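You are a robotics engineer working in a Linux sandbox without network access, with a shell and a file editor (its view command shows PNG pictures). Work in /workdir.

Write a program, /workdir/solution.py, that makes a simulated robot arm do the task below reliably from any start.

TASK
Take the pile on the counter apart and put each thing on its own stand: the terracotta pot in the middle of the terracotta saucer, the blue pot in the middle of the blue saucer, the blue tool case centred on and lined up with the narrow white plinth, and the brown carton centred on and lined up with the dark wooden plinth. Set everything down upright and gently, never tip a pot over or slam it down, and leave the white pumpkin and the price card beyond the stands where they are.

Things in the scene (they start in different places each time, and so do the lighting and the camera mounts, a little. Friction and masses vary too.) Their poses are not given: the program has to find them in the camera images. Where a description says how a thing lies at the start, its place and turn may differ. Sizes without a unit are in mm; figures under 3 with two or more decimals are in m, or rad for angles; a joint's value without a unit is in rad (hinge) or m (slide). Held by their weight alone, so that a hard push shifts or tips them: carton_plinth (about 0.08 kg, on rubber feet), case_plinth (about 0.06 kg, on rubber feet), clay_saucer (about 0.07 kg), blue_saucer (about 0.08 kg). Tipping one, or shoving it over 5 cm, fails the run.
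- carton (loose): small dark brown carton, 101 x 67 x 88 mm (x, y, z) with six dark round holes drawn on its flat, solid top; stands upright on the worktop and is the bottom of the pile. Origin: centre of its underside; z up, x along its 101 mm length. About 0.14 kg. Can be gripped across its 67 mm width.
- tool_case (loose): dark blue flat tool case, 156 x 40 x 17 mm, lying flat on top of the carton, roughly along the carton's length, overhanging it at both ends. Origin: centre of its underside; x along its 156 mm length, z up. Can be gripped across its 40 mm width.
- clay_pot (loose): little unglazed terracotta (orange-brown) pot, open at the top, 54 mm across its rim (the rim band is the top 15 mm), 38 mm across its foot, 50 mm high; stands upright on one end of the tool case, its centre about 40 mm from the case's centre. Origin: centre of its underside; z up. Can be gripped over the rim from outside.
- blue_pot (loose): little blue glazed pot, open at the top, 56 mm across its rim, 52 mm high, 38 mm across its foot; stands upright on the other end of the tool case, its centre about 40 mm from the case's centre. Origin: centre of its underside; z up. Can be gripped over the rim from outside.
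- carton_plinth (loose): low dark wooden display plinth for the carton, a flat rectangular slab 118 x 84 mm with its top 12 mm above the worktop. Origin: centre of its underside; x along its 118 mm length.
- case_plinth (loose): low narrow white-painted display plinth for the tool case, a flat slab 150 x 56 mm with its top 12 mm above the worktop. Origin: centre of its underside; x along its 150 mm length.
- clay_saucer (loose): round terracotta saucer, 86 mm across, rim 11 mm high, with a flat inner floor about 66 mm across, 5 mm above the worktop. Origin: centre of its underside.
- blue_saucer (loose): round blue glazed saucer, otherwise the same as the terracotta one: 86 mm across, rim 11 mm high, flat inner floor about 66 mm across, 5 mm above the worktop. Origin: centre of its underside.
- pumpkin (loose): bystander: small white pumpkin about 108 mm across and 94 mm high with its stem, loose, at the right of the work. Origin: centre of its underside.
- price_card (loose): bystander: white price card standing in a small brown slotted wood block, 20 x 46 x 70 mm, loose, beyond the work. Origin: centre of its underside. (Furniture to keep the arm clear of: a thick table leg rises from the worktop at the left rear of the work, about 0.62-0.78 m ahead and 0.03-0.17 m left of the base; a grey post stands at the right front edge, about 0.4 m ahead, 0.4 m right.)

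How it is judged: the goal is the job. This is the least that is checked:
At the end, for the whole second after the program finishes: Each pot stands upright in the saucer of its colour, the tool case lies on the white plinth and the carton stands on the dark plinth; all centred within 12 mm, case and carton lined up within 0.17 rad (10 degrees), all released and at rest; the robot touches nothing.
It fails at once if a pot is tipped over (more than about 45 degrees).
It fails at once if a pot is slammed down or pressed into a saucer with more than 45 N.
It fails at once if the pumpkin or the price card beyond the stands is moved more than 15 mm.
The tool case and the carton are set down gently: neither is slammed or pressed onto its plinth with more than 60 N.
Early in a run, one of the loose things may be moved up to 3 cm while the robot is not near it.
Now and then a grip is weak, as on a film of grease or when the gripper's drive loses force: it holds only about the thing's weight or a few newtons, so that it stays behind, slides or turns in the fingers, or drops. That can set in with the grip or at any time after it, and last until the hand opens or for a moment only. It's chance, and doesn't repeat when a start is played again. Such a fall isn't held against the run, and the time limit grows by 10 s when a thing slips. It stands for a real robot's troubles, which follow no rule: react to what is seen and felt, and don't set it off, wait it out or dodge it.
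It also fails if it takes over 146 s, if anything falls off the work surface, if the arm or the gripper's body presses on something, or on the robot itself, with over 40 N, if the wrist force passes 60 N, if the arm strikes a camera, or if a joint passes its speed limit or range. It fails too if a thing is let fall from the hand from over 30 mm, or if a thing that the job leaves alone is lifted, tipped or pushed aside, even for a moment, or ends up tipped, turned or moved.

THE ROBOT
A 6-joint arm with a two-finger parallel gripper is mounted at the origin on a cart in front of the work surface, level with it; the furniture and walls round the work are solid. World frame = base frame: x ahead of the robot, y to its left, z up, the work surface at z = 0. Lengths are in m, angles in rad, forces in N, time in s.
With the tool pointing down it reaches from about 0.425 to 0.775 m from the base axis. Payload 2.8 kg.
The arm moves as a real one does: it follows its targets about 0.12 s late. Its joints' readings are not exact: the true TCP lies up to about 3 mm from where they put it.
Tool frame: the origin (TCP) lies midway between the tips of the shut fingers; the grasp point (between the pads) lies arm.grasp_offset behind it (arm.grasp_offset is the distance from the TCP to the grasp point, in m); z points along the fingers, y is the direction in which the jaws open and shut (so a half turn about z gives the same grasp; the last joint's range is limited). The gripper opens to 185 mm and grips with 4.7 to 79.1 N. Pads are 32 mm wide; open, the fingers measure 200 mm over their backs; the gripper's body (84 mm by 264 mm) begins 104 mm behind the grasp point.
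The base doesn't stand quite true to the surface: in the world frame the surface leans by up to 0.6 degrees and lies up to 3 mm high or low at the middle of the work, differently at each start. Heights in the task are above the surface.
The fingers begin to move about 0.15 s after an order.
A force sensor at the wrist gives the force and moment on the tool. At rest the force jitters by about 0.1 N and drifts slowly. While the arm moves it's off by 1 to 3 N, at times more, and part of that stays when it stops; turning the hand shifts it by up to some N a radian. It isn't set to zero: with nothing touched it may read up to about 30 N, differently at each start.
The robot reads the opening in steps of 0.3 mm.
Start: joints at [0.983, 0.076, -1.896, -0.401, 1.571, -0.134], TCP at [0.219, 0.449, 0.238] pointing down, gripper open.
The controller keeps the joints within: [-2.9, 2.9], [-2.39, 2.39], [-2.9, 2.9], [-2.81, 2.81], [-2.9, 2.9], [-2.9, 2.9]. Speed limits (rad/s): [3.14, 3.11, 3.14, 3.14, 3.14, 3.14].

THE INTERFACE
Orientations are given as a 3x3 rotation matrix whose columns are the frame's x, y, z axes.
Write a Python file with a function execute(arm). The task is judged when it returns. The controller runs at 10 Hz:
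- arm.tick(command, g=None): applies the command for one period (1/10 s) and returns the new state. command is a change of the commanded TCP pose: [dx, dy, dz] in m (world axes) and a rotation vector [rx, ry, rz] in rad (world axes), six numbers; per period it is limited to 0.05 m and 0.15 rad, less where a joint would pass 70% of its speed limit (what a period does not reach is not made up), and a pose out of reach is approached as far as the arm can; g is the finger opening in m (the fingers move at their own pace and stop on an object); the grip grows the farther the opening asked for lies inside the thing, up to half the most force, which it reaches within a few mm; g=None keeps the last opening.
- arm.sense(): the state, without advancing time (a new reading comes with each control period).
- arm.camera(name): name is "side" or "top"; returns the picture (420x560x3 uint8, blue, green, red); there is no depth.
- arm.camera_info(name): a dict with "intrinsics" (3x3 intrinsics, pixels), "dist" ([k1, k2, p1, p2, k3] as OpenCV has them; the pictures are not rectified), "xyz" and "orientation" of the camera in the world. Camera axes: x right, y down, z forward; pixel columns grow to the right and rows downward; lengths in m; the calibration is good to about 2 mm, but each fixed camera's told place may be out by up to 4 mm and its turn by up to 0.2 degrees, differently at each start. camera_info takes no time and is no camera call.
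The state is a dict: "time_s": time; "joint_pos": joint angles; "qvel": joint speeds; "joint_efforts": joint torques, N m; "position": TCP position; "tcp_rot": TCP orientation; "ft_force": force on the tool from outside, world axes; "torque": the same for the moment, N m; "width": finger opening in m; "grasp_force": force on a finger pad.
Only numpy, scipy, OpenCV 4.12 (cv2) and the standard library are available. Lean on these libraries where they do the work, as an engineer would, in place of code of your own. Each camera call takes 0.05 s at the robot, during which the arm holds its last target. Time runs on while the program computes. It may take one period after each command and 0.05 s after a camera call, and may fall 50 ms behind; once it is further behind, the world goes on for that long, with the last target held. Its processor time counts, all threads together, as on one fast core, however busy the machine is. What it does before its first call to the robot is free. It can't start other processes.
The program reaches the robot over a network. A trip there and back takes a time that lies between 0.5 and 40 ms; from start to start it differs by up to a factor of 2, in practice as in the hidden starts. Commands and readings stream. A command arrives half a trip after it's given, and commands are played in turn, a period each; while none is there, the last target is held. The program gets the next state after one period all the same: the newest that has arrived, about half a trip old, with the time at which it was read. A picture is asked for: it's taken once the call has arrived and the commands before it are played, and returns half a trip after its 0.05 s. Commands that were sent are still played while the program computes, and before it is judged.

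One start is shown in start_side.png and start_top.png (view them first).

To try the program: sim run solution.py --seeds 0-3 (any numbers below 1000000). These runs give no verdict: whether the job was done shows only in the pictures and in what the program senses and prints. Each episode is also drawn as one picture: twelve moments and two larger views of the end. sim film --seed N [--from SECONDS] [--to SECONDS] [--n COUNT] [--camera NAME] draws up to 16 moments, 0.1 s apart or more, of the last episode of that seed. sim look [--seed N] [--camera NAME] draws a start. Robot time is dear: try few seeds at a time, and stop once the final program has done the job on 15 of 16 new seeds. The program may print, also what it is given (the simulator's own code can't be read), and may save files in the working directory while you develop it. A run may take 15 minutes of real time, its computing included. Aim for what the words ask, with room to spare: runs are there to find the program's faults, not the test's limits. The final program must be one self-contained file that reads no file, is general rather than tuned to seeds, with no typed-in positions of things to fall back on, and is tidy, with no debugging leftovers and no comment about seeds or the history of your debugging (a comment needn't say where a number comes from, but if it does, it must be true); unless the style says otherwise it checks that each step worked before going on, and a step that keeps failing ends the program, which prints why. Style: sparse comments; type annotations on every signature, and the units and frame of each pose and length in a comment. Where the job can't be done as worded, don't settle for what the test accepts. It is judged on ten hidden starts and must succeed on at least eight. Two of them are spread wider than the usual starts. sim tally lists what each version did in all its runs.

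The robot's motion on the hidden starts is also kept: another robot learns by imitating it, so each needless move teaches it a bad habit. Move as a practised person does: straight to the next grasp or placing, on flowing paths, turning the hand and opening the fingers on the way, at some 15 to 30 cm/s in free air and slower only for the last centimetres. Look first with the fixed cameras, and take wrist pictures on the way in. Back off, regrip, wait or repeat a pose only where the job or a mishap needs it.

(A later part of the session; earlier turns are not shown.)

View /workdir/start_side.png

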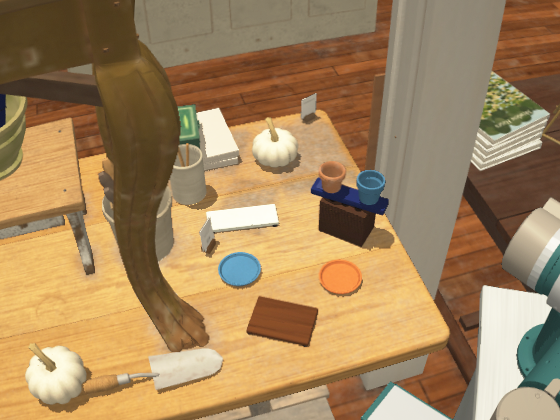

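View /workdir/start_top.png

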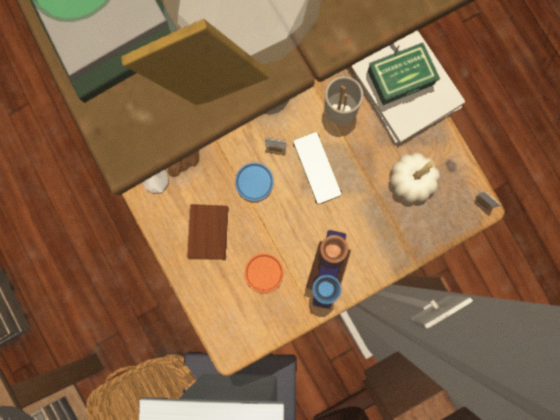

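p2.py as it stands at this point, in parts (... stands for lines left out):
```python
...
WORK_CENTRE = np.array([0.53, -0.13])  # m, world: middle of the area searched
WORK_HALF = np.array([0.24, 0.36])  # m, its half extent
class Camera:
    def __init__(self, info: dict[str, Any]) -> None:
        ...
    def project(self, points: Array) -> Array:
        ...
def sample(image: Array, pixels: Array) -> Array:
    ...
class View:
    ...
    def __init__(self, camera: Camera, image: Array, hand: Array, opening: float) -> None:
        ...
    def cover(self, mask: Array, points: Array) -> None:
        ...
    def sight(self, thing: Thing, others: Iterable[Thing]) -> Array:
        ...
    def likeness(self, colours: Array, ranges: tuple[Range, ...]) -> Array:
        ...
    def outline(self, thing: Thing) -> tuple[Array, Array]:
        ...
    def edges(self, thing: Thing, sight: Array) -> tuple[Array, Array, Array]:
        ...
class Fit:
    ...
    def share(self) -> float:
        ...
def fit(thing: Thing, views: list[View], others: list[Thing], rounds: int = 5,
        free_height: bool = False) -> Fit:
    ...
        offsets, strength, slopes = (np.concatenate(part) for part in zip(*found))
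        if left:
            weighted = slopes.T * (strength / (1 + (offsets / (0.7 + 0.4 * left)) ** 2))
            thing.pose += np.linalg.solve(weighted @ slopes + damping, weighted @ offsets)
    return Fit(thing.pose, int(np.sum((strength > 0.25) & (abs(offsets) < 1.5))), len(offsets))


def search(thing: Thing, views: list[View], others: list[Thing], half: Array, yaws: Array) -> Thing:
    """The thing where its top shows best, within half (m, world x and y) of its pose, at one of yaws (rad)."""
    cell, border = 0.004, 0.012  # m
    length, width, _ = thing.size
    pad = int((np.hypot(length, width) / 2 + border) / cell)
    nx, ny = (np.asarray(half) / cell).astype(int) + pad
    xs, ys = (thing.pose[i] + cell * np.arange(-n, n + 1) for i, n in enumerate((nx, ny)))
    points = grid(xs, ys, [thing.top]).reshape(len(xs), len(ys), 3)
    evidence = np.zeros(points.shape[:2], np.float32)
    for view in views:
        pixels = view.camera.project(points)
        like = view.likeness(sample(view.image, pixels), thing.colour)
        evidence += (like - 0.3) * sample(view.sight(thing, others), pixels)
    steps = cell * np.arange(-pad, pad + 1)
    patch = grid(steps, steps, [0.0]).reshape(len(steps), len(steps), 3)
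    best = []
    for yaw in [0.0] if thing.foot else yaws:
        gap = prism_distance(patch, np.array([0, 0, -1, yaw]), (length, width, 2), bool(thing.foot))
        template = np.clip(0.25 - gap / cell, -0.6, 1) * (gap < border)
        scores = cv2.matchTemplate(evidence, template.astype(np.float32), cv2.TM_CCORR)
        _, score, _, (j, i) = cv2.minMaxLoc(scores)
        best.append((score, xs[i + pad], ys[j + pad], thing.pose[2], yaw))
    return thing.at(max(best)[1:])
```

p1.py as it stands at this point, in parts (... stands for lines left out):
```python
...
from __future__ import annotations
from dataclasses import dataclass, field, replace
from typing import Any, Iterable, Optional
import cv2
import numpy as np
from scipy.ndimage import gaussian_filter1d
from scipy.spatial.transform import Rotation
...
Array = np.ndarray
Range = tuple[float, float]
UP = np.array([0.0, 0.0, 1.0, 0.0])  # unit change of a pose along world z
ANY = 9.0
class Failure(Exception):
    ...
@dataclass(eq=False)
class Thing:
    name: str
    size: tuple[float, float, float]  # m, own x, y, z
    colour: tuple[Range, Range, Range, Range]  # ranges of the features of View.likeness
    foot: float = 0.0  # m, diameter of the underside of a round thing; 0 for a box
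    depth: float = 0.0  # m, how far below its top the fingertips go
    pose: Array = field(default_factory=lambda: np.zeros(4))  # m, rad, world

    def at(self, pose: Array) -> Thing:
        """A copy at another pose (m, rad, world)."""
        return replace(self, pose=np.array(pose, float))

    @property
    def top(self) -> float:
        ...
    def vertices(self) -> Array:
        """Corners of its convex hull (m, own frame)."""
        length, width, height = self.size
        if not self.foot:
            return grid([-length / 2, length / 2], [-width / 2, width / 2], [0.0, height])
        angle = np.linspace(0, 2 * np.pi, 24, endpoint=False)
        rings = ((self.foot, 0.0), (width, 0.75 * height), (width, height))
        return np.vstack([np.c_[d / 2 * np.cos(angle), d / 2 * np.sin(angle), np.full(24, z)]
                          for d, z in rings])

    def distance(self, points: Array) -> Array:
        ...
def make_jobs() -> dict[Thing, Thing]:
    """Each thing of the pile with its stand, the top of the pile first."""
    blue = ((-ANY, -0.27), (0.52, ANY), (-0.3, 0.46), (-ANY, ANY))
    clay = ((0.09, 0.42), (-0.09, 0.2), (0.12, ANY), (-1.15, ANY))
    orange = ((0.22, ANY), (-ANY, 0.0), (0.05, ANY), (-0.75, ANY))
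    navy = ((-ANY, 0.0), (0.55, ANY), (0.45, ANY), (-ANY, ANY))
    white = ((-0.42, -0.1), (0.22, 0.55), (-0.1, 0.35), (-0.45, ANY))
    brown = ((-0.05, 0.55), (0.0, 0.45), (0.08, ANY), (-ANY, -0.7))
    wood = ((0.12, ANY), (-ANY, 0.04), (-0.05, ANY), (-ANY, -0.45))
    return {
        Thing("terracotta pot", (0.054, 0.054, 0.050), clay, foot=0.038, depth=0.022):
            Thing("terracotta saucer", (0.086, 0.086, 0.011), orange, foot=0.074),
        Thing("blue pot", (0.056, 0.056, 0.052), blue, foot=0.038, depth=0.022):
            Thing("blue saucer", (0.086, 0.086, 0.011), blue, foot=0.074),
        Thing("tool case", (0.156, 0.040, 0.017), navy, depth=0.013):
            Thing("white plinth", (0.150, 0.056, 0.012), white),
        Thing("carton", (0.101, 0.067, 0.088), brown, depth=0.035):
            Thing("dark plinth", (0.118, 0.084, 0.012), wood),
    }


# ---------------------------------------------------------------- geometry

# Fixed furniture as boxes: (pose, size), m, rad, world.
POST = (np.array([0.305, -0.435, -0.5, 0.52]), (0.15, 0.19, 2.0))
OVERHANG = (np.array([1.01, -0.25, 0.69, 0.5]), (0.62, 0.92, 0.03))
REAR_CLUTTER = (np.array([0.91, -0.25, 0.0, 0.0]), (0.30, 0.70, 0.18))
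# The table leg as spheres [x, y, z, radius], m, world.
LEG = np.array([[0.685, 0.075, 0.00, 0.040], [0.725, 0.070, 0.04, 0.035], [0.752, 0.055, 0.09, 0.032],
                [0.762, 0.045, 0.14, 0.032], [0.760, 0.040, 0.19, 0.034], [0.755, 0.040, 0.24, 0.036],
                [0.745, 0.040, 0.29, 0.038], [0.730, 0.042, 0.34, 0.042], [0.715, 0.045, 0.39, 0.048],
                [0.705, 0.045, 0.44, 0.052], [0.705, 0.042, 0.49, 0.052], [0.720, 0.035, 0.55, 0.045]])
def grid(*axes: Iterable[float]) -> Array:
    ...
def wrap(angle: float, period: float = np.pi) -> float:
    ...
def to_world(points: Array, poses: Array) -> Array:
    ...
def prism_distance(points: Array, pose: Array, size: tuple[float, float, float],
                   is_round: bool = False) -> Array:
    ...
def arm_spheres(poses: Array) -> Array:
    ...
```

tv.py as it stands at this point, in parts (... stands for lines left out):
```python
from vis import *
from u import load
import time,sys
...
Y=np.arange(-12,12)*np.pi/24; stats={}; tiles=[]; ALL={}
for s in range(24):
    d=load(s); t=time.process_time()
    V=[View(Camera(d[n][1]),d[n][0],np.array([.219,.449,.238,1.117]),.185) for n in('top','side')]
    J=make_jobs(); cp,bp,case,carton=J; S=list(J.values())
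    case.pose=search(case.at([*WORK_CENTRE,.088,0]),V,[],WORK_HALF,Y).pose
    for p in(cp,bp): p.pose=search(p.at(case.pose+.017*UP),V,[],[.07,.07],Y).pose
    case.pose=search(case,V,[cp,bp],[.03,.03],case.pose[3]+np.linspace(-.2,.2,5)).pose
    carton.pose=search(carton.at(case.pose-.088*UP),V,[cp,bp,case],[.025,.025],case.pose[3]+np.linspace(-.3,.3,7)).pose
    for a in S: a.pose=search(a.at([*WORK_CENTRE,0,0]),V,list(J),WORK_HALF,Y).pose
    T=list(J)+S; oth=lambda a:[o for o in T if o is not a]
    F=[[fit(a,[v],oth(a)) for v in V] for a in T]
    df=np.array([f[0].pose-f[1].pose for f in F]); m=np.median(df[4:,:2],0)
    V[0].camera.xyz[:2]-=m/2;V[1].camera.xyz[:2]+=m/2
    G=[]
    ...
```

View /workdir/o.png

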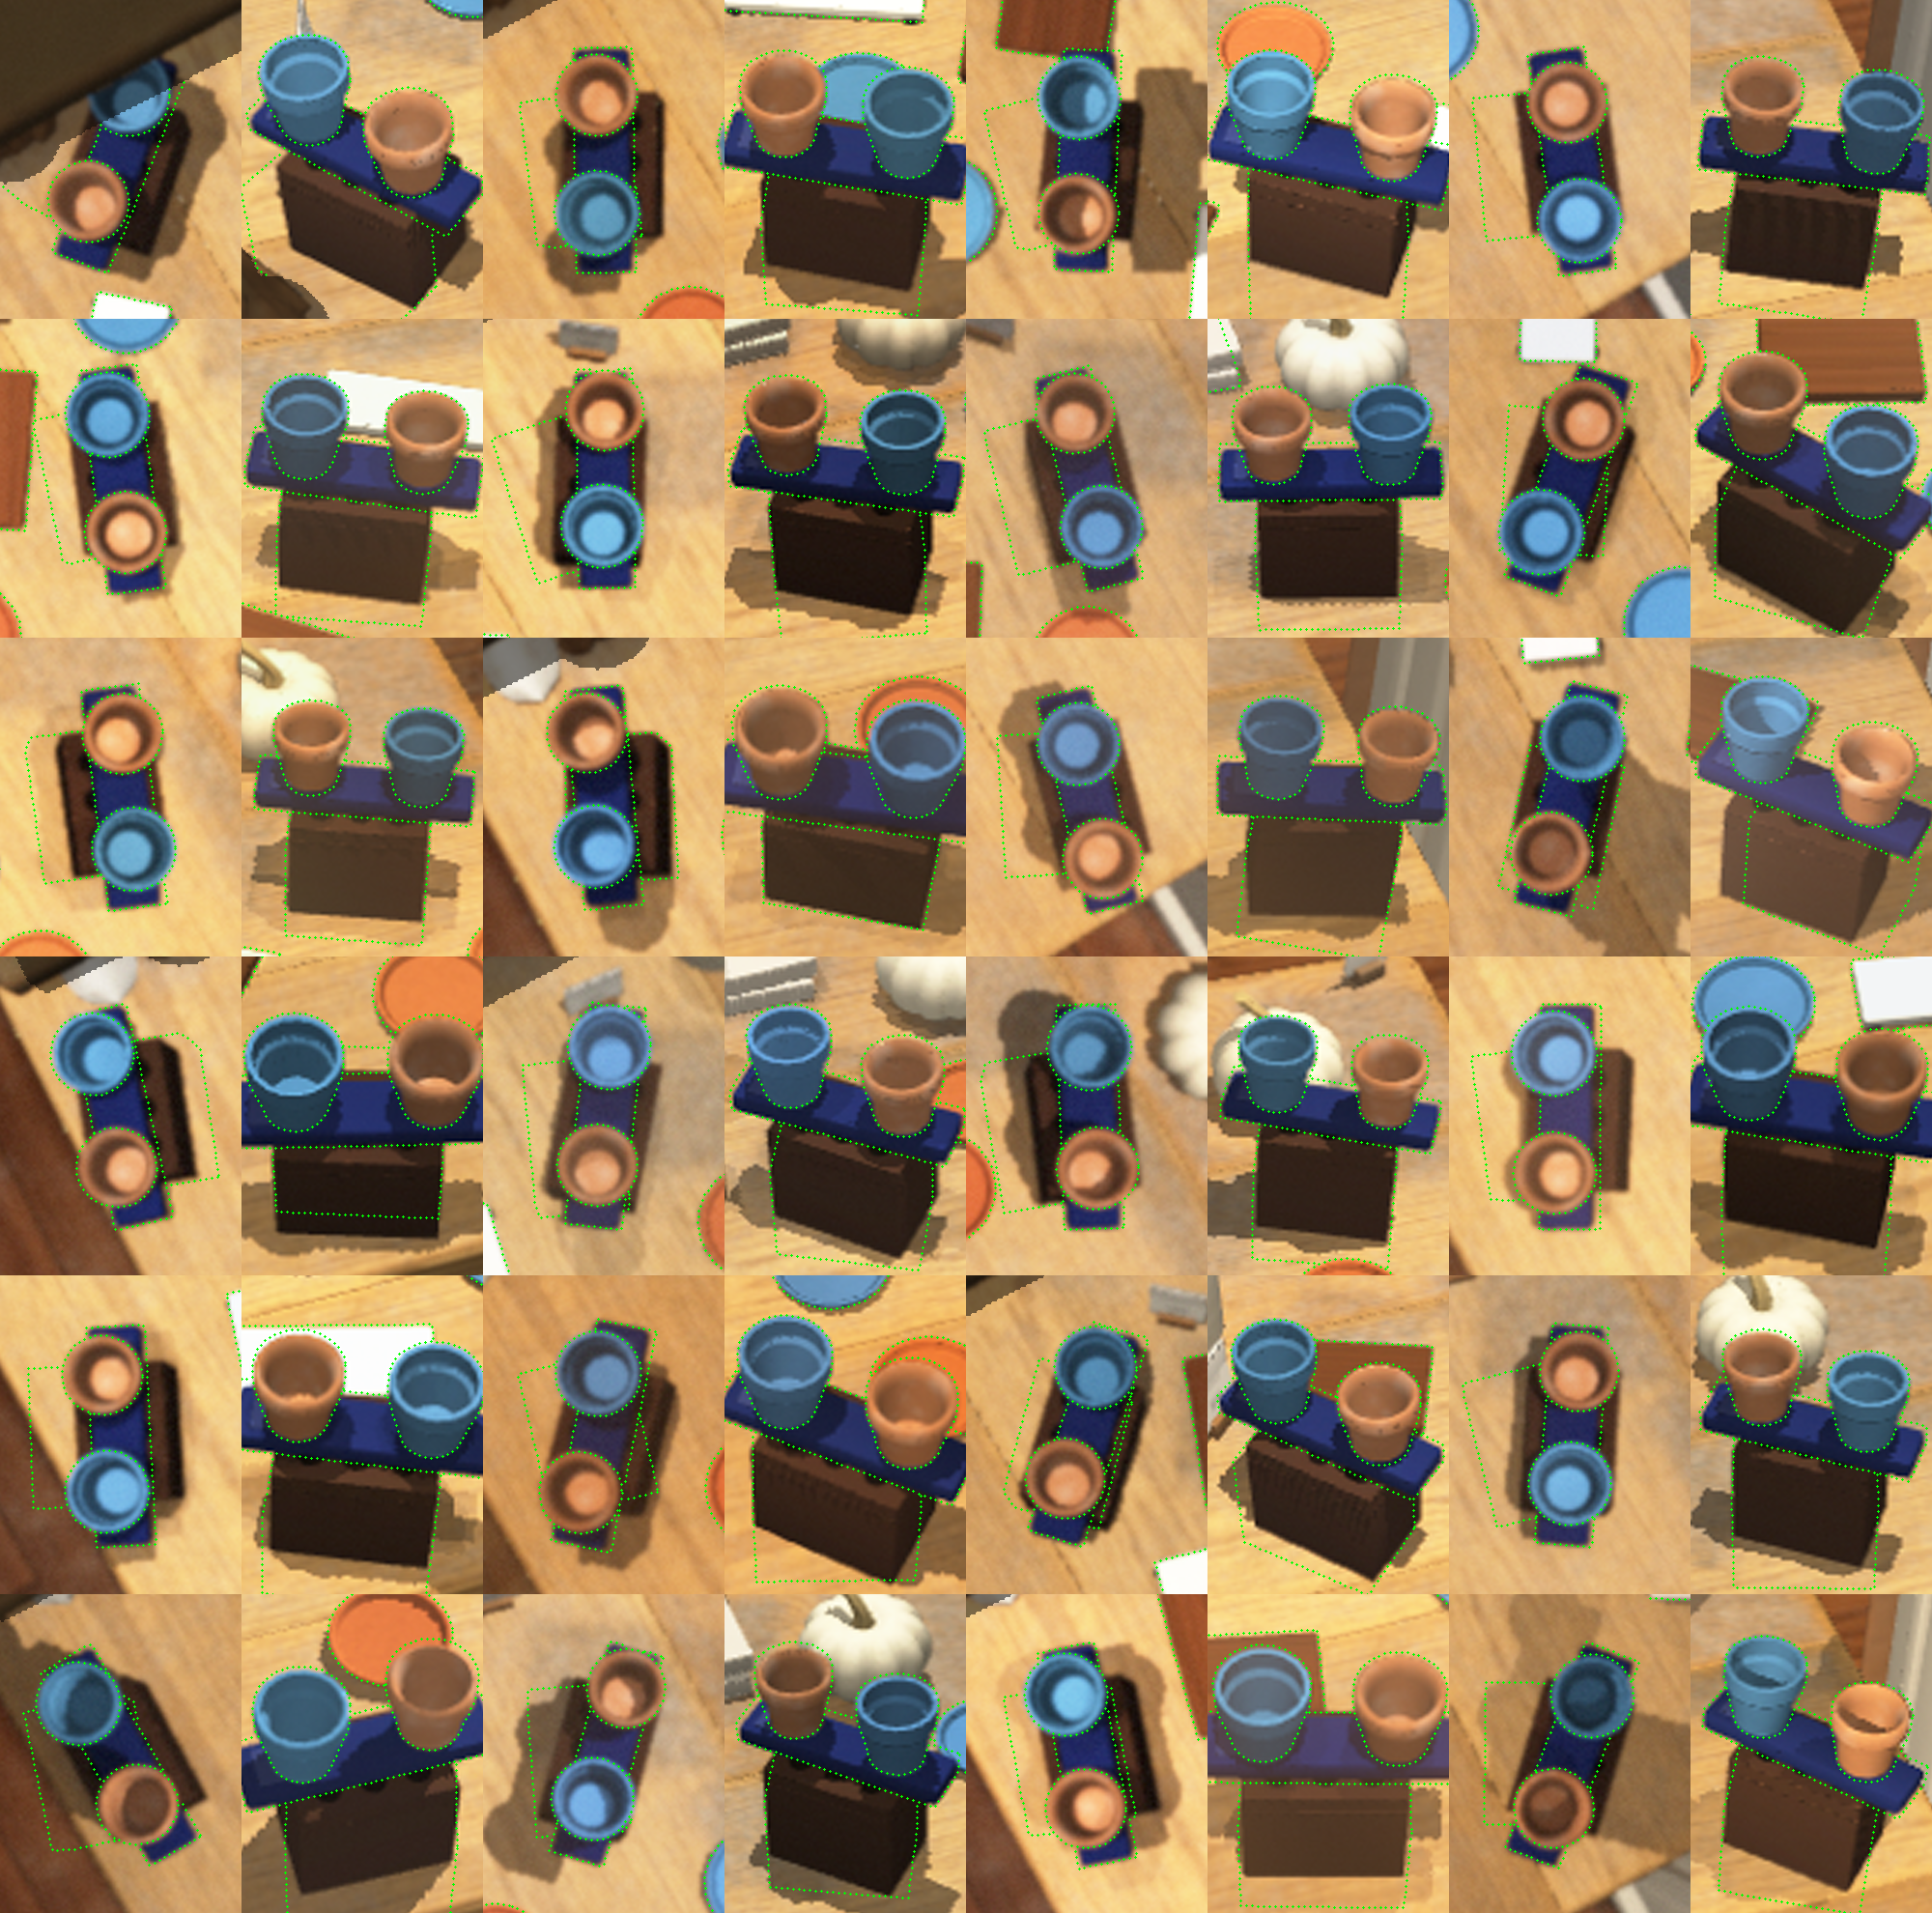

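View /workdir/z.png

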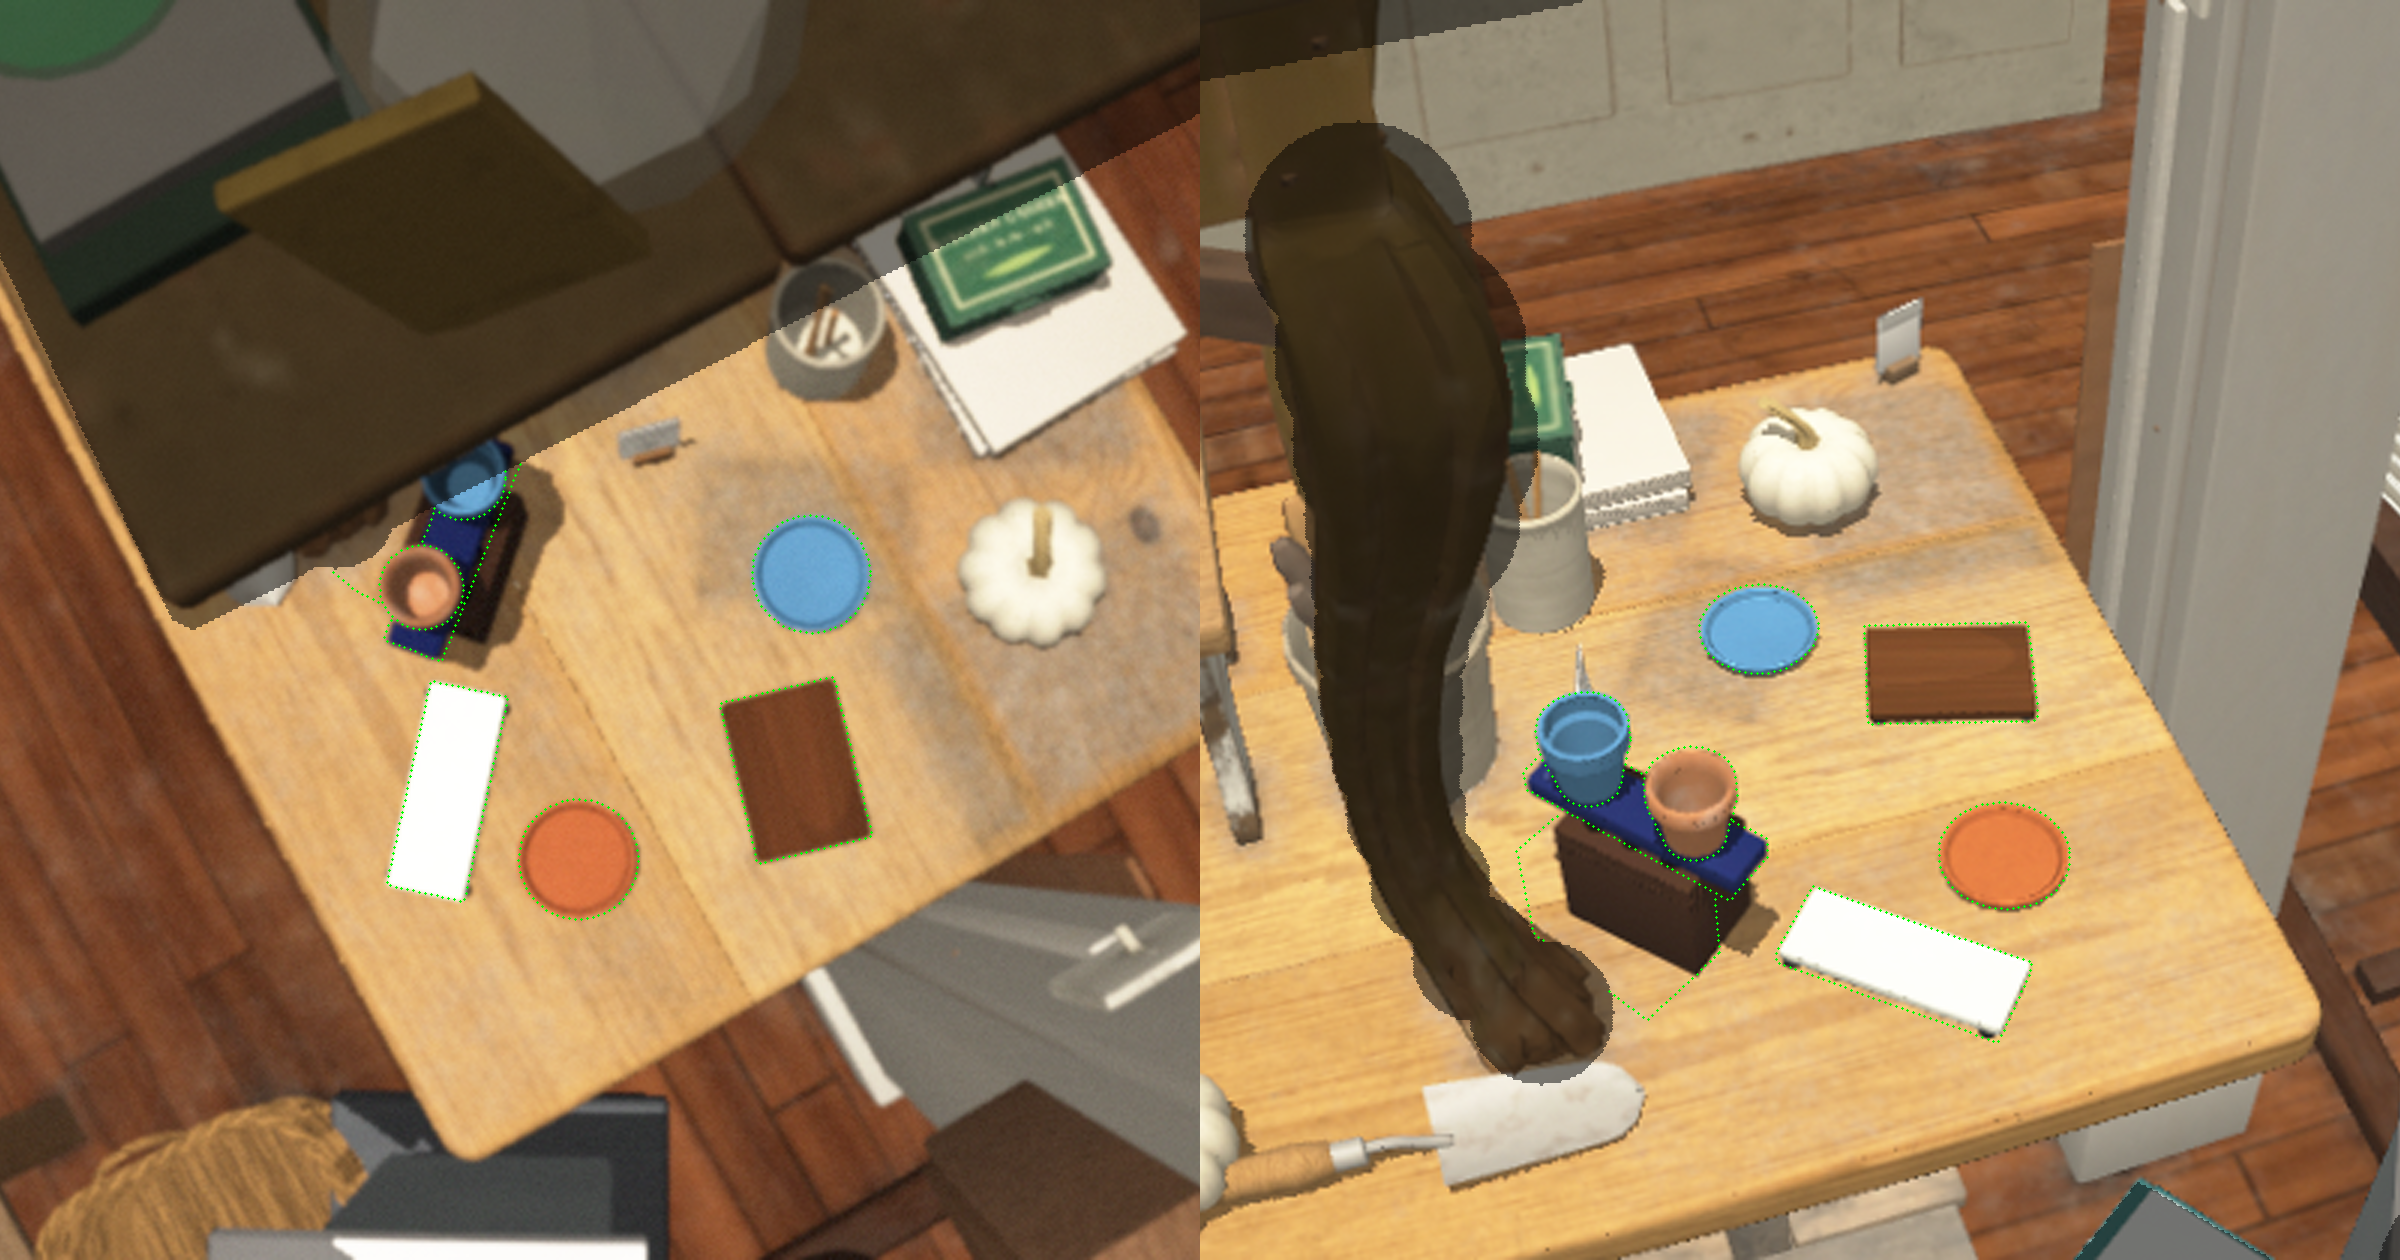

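```bash
cd /workdir; python3 - <<'E'
import re
s=open('p2.py').read()
i=s.index('def search(')
s=s[:i]+'''def search(thing: Thing, views: list[View], others: list[Thing], half: Array | float, yaws: Array) -> Thing:
    """The thing where it shows best within half (m, world x and y) of its pose, turned by one of yaws (rad)."""
    cell, border = 0.004, 3  # m, cells
    yaws = thing.pose[3] + (np.zeros(1) if thing.foot else yaws)
    corners = to_world(thing.vertices(), np.c_[np.tile(thing.pose[:3], (len(yaws), 1)), yaws])
    scores = 0.0
    for view in views:
        # Picture and silhouettes are both cast onto the plane of the thing's top.
        eye = view.camera.xyz
        cast = eye[:2] + (corners[..., :2] - eye[:2]) * (thing.top - eye[2]) / (corners[..., 2:] - eye[2])
        cast = (cast - thing.pose[:2]) / cell
        pad = int(abs(cast).max()) + border + 1
        nx, ny = (np.ones(2) * half / cell).astype(int) + pad
        xs, ys = (thing.pose[i] + cell * np.arange(-n, n + 1) for i, n in enumerate((nx, ny)))
        pixels = view.camera.project(grid(xs, ys, [thing.top]).reshape(len(xs), len(ys), 3))
        like = view.likeness(sample(view.image, pixels), thing.colour)
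        evidence = (like - 0.3) * sample(view.sight(thing, others), pixels)
        maps = []
        for shape in cast:
            inside = np.zeros((2 * pad + 1, 2 * pad + 1), np.float32)
            hull = cv2.convexHull(np.int32(16 * (shape[:, ::-1] + pad)))
            cv2.fillConvexPoly(inside, hull, 1.0, shift=4)
            template = 1.6 * inside - 0.6 * cv2.dilate(inside, None, iterations=border)
            maps.append(cv2.matchTemplate(evidence, template, cv2.TM_CCORR))
        scores = scores + np.array(maps)
    k, i, j = np.unravel_index(np.argmax(scores), np.shape(scores))
    return thing.at([xs[i + pad], ys[j + pad], thing.pose[2], yaws[k]])


'''
open('p2.py','w').write(s)
s=open('p1.py').read()
s=s.replace("    pose: Array = field","    feet: float = 0.0  # m, gap under a slab that stands on feet\n    pose: Array = field")
s=s.replace("[0.0, height])","[self.feet, height])").replace("0.012), white)","0.012), white, feet=0.004)").replace("0.012), wood)","0.012), wood, feet=0.004)")
s=s.replace("navy = ((-ANY, 0.0), (0.55, ANY), (0.45, ANY), (-ANY, ANY))","navy = ((-ANY, 0.06), (0.4, ANY), (0.34, ANY), (-ANY, -0.3))")
s=s.replace("blue = ((-ANY, -0.27), (0.52, ANY), (-0.3, 0.46), (-ANY, ANY))","blue = ((-ANY, -0.24), (0.45, ANY), (-0.25, 0.32), (-ANY, 0.25))")
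s=s.replace("clay = ((0.09, 0.42), (-0.09, 0.2), (0.12, ANY), (-1.15, ANY))","clay = ((0.06, 0.33), (-0.06, 0.2), (0.09, ANY), (-1.1, ANY))")
s=s.replace("orange = ((0.22, ANY), (-ANY, 0.0), (0.05, ANY), (-0.75, ANY))","orange = ((0.18, ANY), (-ANY, -0.03), (-0.1, ANY), (-ANY, ANY))")
s=s.replace("brown = ((-0.05, 0.55), (0.0, 0.45), (0.08, ANY), (-ANY, -0.7))","brown = ((-0.08, 0.55), (0.02, 0.42), (0.09, ANY), (-ANY, -0.45))")
s=s.replace("wood = ((0.12, ANY), (-ANY, 0.04), (-0.05, ANY), (-ANY, -0.45))","wood = ((0.09, ANY), (-ANY, 0.03), (-0.05, ANY), (-ANY, -0.38))")
s=s.replace("white = ((-0.42, -0.1), (0.22, 0.55), (-0.1, 0.35), (-0.45, ANY))","white = ((-0.42, -0.11), (0.22, 0.55), (-0.1, 0.35), (-0.5, ANY))")
s=s.replace("[1.01, -0.25, 0.69, 0.5]), (0.62, 0.92, 0.03)","[1.02, -0.25, 0.70, 0.5]), (0.62, 0.92, 0.02)")
open('p1.py','w').write(s)
s=open('tv.py').read().replace("case.pose[3]+np","np")
s=s.replace("    ALL[s]","    print('      ',*[a.pose[[0,1,3]] for a in S])\n    ALL[s]")
open('tv.py','w').write(s)
E
cat p1.py p2.py > vis.py; python3 tv.py
```

View /workdir/o.png

```text
0 t0.39 [ 5.4 -5.9] 94/99(1,2) 83/83(2,1) 87/119(0,5) 83/104(1,5) 126/126(-0,1) 117/117(0,-1) 173/202(0,3) 178/181(-0,-2)
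       [-39.9   2. ] [39.   2.1] [-2.6 -0.5] 0.06 [ 0.64  -0.023  0.088 -0.354]
       [ 0.426 -0.105 -0.   ] [ 0.633 -0.272  0.   ] [ 0.474 -0.01  -0.201] [ 0.49  -0.26   0.237]
1 t0.32 [-1.7  6.3] 95/98(-1,-1) 89/102(-0,-1) 101/122(-0,2) 98/100(-1,3) 125/125(-1,2) 77/77(-0,-0) 185/185(0,-1) 174/182(0,0)
       [40.7 -0.2] [-39.    0.2] [-0.8 -1.5] -0.02 [ 0.541 -0.042  0.088  0.003]
       [ 0.41  -0.095 -0.   ] [ 0.557 -0.16   0.   ] [ 0.606 -0.269  0.124] [ 0.435 -0.243  0.048]
2 t0.21 [-1.2 -9.9] 72/98(-1,5) 99/100(-0,1) 94/124(0,5) 78/100(-1,6) 50/116(0,0) 129/129(-0,3) 161/163(-2,-0) 119/121(0,-0)
       [-40.1   2.3] [39.   3.8] [-3.1 -0.2] -0.01 [ 0.511 -0.091  0.088 -0.074]
       [ 0.637 -0.063 -0.   ] [0.481 0.028 0.   ] [ 0.404 -0.187 -0.112] [ 0.655 -0.067 -0.175]
3 t0.20 [-0.3 -2.3] 85/95(0,-1) 98/98(1,-2) 97/121(1,1) 96/101(-1,1) 120/120(-1,1) 123/123(0,0) 182/182(1,-0) 193/196(-0,-3)
       [39.3 -1.2] [-40.2   2.5] [1.9 0.9] -0.02 [ 0.437 -0.223  0.088  0.128]
       [ 0.671 -0.128  0.   ] [ 0.538 -0.114  0.   ] [ 0.655 -0.274  0.107] [ 0.522  0.029 -0.104]
4 t0.29 [-4.5 -0.4] 69/96(-0,2) 99/99(0,0) 81/118(0,5) 90/101(1,4) 123/129(1,2) 118/120(-1,0) 147/148(-2,-0) 191/192(1,-1)
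       [-38.6   2.3] [40.8  4.2] [2.3 0.3] 0.03 [ 0.533 -0.134  0.088  0.103]
       [ 0.424 -0.009 -0.   ] [ 0.676 -0.137  0.   ] [ 0.523 -0.281  0.088] [ 0.565 -0.02  -0.094]
5 t0.20 [-0.7 -0.1] 83/94(0,-2) 98/98(1,-1) 89/110(1,2) 106/110(1,-0) 127/128(-0,0) 114/114(-1,-0) 196/198(0,1) 179/184(0,-2)
       [40.  -1.2] [-40.8   2.5] [-2.7  3.2] -0.05 [ 0.621 -0.187  0.088  0.006]
       [0.587 0.017 0.   ] [ 0.527 -0.363  0.   ] [ 0.442 -0.079 -0.061] [ 0.421 -0.201 -0.172]
6 t0.21 [-0.3 -1.8] 78/92(0,1) 96/96(1,0) 85/108(0,2) 98/99(-0,1) 119/119(-0,1) 129/129(-1,0) 136/136(0,-0) 186/187(0,-2)
       [40.2  0.6] [-40.8   3.2] [2.  1.5] -0.01 [ 0.602 -0.233  0.088  0.27 ]
       [ 0.473 -0.237 -0.   ] [0.449 0.031 0.   ] [ 0.7   -0.038  0.314] [ 0.488 -0.113 -0.   ]
7 t0.21 [0.9 0.7] 89/99(-0,1) 102/103(-0,-2) 103/121(0,3) 101/104(-0,3) 119/119(-1,1) 119/119(0,-1) 183/186(-0,1) 149/160(0,-3)
       [39.4  0.7] [-40.6   1.9] [-1.   3.8] 0.01 [ 0.497 -0.082  0.088 -0.356]
       [ 0.651 -0.221 -0.   ] [ 0.392 -0.157  0.   ] [ 0.664 -0.07  -0.029] [ 0.518 -0.266  0.299]
8 t0.22 [0.  7.3] 88/92(0,-2) 96/96(0,2) 89/118(0,4) 98/99(-1,1) 120/120(1,1) 121/121(-0,1) 183/186(-0,-1) 191/193(0,-3)
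       [39.2  0.5] [-39.9   3. ] [1.6 3.5] 0.02 [ 0.534 -0.289  0.088  0.087]
       [ 0.401 -0.228  0.   ] [ 0.491 -0.158 -0.   ] [ 0.653 -0.17  -0.044] [ 0.555 -0.005  0.02 ]
9 t0.22 [ 3.2 -8.6] 81/101(3,1) 98/105(3,1) 89/137(2,5) 84/103(1,5) 0/0(-3,9) 116/116(-0,-0) 183/189(1,-1) 182/187(0,0)
       [40.1  2.6] [-38.3   3.1] [-5.1 -0.9] -0.03 [0.53  0.05  0.088 0.113]
       [ 0.37  -0.186  0.   ] [ 0.57  -0.305 -0.   ] [ 0.569 -0.199 -0.159] [ 0.383 -0.18   0.354]
10 t0.21 [ 1.1 -2.3] 82/95(-1,-0) 97/97(-1,-1) 101/119(-1,3) 94/102(-1,2) 119/119(-1,-0) 126/126(0,1) 198/203(-0,0) 145/187(0,-3)
       [-40.    2.5] [39.3  0. ] [ 1.4 -0.9] -0.0 [ 0.419 -0.223  0.088  0.212]
       [ 0.628 -0.184 -0.   ] [ 0.417 -0.064  0.   ] [0.509 0.048 0.004] [ 0.606 -0.064  0.306]
11 t0.21 [-12.2  -4. ] 73/98(1,3) 99/100(-0,1) 97/121(2,4) 90/101(4,3) 128/128(-0,0) 131/131(0,-0) 192/192(-0,0) 131/137(0,-1)
       [-39.5   2.2] [39.   1.1] [-0.8  1.8] 0.06 [ 0.456 -0.154  0.088 -0.245]
       [ 0.559 -0.017 -0.   ] [0.429 0.021 0.   ] [ 0.636 -0.136  0.108] [ 0.544 -0.287 -0.117]
12 t0.22 [-0.3  0.4] 91/102(1,-1) 104/105(1,-2) 101/132(1,3) 92/104(2,4) 110/110(1,-0) 120/120(-0,2) 163/183(-1,0) 176/176(0,-1)
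       [-40.2   1.3] [40.   0.4] [ 3.2 -2.2] -0.05 [0.514 0.092 0.088 0.264]
       [ 0.502 -0.064 -0.   ] [ 0.545 -0.186  0.   ] [ 0.533 -0.325  0.123] [ 0.687 -0.058 -0.129]
13 t0.21 [5.4 1. ] 75/95(-1,-1) 98/98(0,-1) 97/109(0,2) 109/111(-0,1) 96/98(-2,0) 131/131(-0,2) 197/198(0,-0) 184/185(0,-1)
       [-41.3   0.4] [39.1  1.7] [-4.7  0.6] -0.06 [ 0.638 -0.195  0.088 -0.137]
       [ 0.569 -0.305 -0.   ] [ 0.443  0.025 -0.   ] [ 0.508 -0.099  0.29 ] [ 0.404 -0.214 -0.194]
14 t0.21 [-3.9  3. ] 87/93(-1,-1) 95/95(-0,0) 92/110(1,3) 101/104(0,2) 121/121(0,1) 127/127(0,0) 202/205(-1,-0) 179/184(-0,-1)
       [-41.2   1.4] [40.2  3.5] [-0.   0.5] 0.1 [ 0.568 -0.313  0.088  0.009]
       [ 0.528 -0.208 -0.   ] [ 0.482 -0.055  0.   ] [ 0.493  0.05  -0.159] [ 0.684 -0.135  0.233]
15 t0.21 [ 2.9 -4.1] 73/101(-0,4) 84/104(0,2) 88/137(-0,7) 68/102(-1,6) 107/124(-1,3) 105/105(-0,0) 185/186(0,-0) 179/180(0,-1)
       [-40.3   1.7] [39.4  3.6] [ 0.5 -2.2] 0.01 [ 0.487 -0.009  0.088 -0.022]
       [ 0.703 -0.053  0.   ] [ 0.553 -0.152  0.   ] [ 0.412 -0.198  0.308] [ 0.581 -0.278  0.005]
16 t0.27 [-4.3  1.4] 98/101(0,-0) 102/104(1,-1) 115/137(1,3) 102/103(-0,2) 120/120(-0,1) 121/121(0,1) 145/145(1,-1) 174/175(-0,-1)
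       [40.6  2.5] [-39.5   2.4] [2.5 1.5] 0.0 [0.459 0.041 0.088 0.064]
       [ 0.541 -0.189  0.   ] [ 0.39  -0.196  0.   ] [ 0.502 -0.068  0.215] [ 0.602 -0.297  0.312]
17 t0.22 [-2.3  6.3] 93/101(1,2) 103/103(0,1) 95/132(1,5) 83/103(0,4) 0/0(2,-6) 122/122(-1,2) 184/185(0,-0) 181/183(-0,0)
       [-40.4  -1.3] [39.5  3.8] [-0.7  0.6] -0.02 [ 0.486  0.01   0.088 -0.237]
       [ 0.694 -0.162  0.   ] [ 0.539 -0.192 -0.   ] [ 0.584 -0.326  0.164] [ 0.679 -0.167  0.166]
18 t0.21 [1.4 0.8] 78/95(1,3) 96/97(-1,0) 89/108(0,3) 100/107(0,3) 128/128(0,0) 114/114(0,1) 187/189(-0,-0) 121/122(-1,-1)
       [-41.8   0.4] [38.3  3.1] [-3.2  2.7] 0.03 [ 0.629 -0.125  0.088 -0.308]
       [0.53 0.04 0.  ] [ 0.537 -0.34   0.   ] [ 0.48  -0.216  0.238] [ 0.65  -0.244  0.146]
19 t0.21 [-2.7  2.4] 87/92(-1,-1) 96/96(-0,-2) 101/113(0,2) 98/105(-0,2) 120/120(0,0) 125/125(0,1) 190/192(-0,-0) 192/194(-0,-1)
       [38.3 -0.1] [-39.4   0.2] [ 1.2 -0.5] 0.04 [ 0.561 -0.252  0.088 -0.102]
       [ 0.398 -0.227 -0.   ] [ 0.421 -0.086 -0.   ] [ 0.602 -0.099  0.064] [0.526 0.016 0.124]
20 t0.22 [-6.2 -0.2] 80/100(-0,-2) 103/105(1,-2) 104/123(-0,2) 102/104(-1,2) 109/109(1,-0) 118/118(-0,2) 189/190(0,-2) 157/162(-0,0)
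       [-40.8   0.5] [38.8  1.1] [-0.4  2.7] -0.02 [0.489 0.055 0.088 0.511]
       [ 0.503 -0.098  0.   ] [ 0.602 -0.234 -0.   ] [ 0.449 -0.211 -0.038] [ 0.685 -0.08   0.39 ]
21 t0.21 [8.3 5.2] 71/92(0,-3) 94/96(1,-2) 80/103(1,0) 102/107(1,0) 121/121(-0,1) 100/100(-0,0) 196/199(0,-0) 183/188(1,-3)
       [40.9 -0. ] [-39.6   1.4] [-1.1  3.4] 0.02 [ 0.607 -0.248  0.088 -0.255]
       [ 0.458 -0.171 -0.   ] [ 0.521 -0.372  0.   ] [ 0.421 -0.033  0.205] [ 0.594 -0.071 -0.128]
22 t0.21 [ 1.2 -2.2] 96/101(-0,1) 88/104(1,-1) 92/135(-0,5) 100/104(-1,3) 112/113(-1,1) 122/122(0,1) 183/185(-0,-1) 159/162(1,-3)
       [-39.    2.5] [40.4  1.7] [3.3 2. ] 0.02 [0.489 0.034 0.088 0.21 ]
       [ 0.53  -0.389  0.   ] [ 0.426 -0.197 -0.   ] [ 0.596 -0.236 -0.17 ] [ 0.573 -0.057  0.303]
23 t0.21 [ 2.2 -1.6] 66/95(-2,6) 97/97(-2,2) 101/112(-1,4) 81/93(0,4) 120/120(0,0) 127/127(0,0) 178/179(-1,-0) 190/192(-0,-1)
       [-40.4   0.6] [40.3  4.1] [ 0.8 -2.2] 0.1 [ 0.445 -0.233  0.088 -0.358]
       [ 0.629 -0.14   0.   ] [ 0.583  0.018 -0.   ] [ 0.642 -0.322  0.008] [ 0.443 -0.061 -0.071]
('terracotta pot', 0) [ 0.065 -0.035  0.082 -1.04 ] [ 0.155  0.028  0.184 -0.392] [ 0.281  0.093  0.294 -0.007]
('blue pot', 0) [-0.755  0.512 -0.127 -1.019] [-0.636  0.617 -0.024 -0.443] [-0.252  0.686  0.255  0.064]
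('tool case', 0) [-0.522  0.079  0.249 -1.692] [-0.362  1.109  0.718 -1.128] [ 0.111  1.235  0.901 -0.641]
('carton', 0) [-0.006 -0.034  0.035 -2.082] [ 0.138  0.09   0.232 -1.231] [ 0.314  0.229  0.462 -0.461]
('terracotta saucer', 0) [ 0.217 -0.228  0.008 -0.891] [ 0.359 -0.149  0.203 -0.255] [ 0.492 -0.084  0.343 -0.139]
('blue saucer', 0) [-0.765  0.514 -0.142 -0.364] [-0.639  0.6   -0.05  -0.04 ] [-0.405  0.668  0.168  0.076]
('white plinth', 0) [-0.312  0.326  0.063  0.264] [-0.229  0.365  0.134  0.373] [-0.177  0.438  0.222  0.54 ]
('dark plinth', 0) [ 0.22  -0.231  0.056 -1.052] [ 0.306 -0.118  0.214 -0.792] [ 0.472 -0.033  0.376 -0.593]
('terracotta pot', 1) [ 0.034 -0.038  0.042 -1.05 ] [ 0.13   0.049  0.174 -0.555] [0.181 0.163 0.272 0.065]
('blue pot', 1) [-0.713  0.448 -0.106 -1.153] [-0.609  0.615  0.019 -0.657] [-0.228  0.703  0.226 -0.034]
('tool case', 1) [-0.483  0.486  0.407 -1.782] [-0.393  1.03   0.628 -1.148] [ 0.032  1.19   0.772 -0.525]
('carton', 1) [-0.019  0.014  0.09  -1.883] [ 0.081  0.148  0.24  -1.429] [ 0.152  0.306  0.415 -0.636]
('terracotta saucer', 1) [ 0.233 -0.3   -0.038 -0.762] [ 0.316 -0.199  0.116 -0.233] [ 0.417 -0.126  0.263 -0.146]
('blue saucer', 1) [-0.726  0.529 -0.135 -0.338] [-0.643  0.625  0.    -0.08 ] [-0.422  0.705  0.145  0.01 ]
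('white plinth', 1) [-0.281  0.323  0.079  0.322] [-0.239  0.377  0.146  0.382] [-0.2    0.512  0.234  0.468]
('dark plinth', 1) [ 0.066 -0.256  0.014 -0.915] [ 0.247 -0.127  0.125 -0.722] [ 0.327 -0.014  0.209 -0.386]
```

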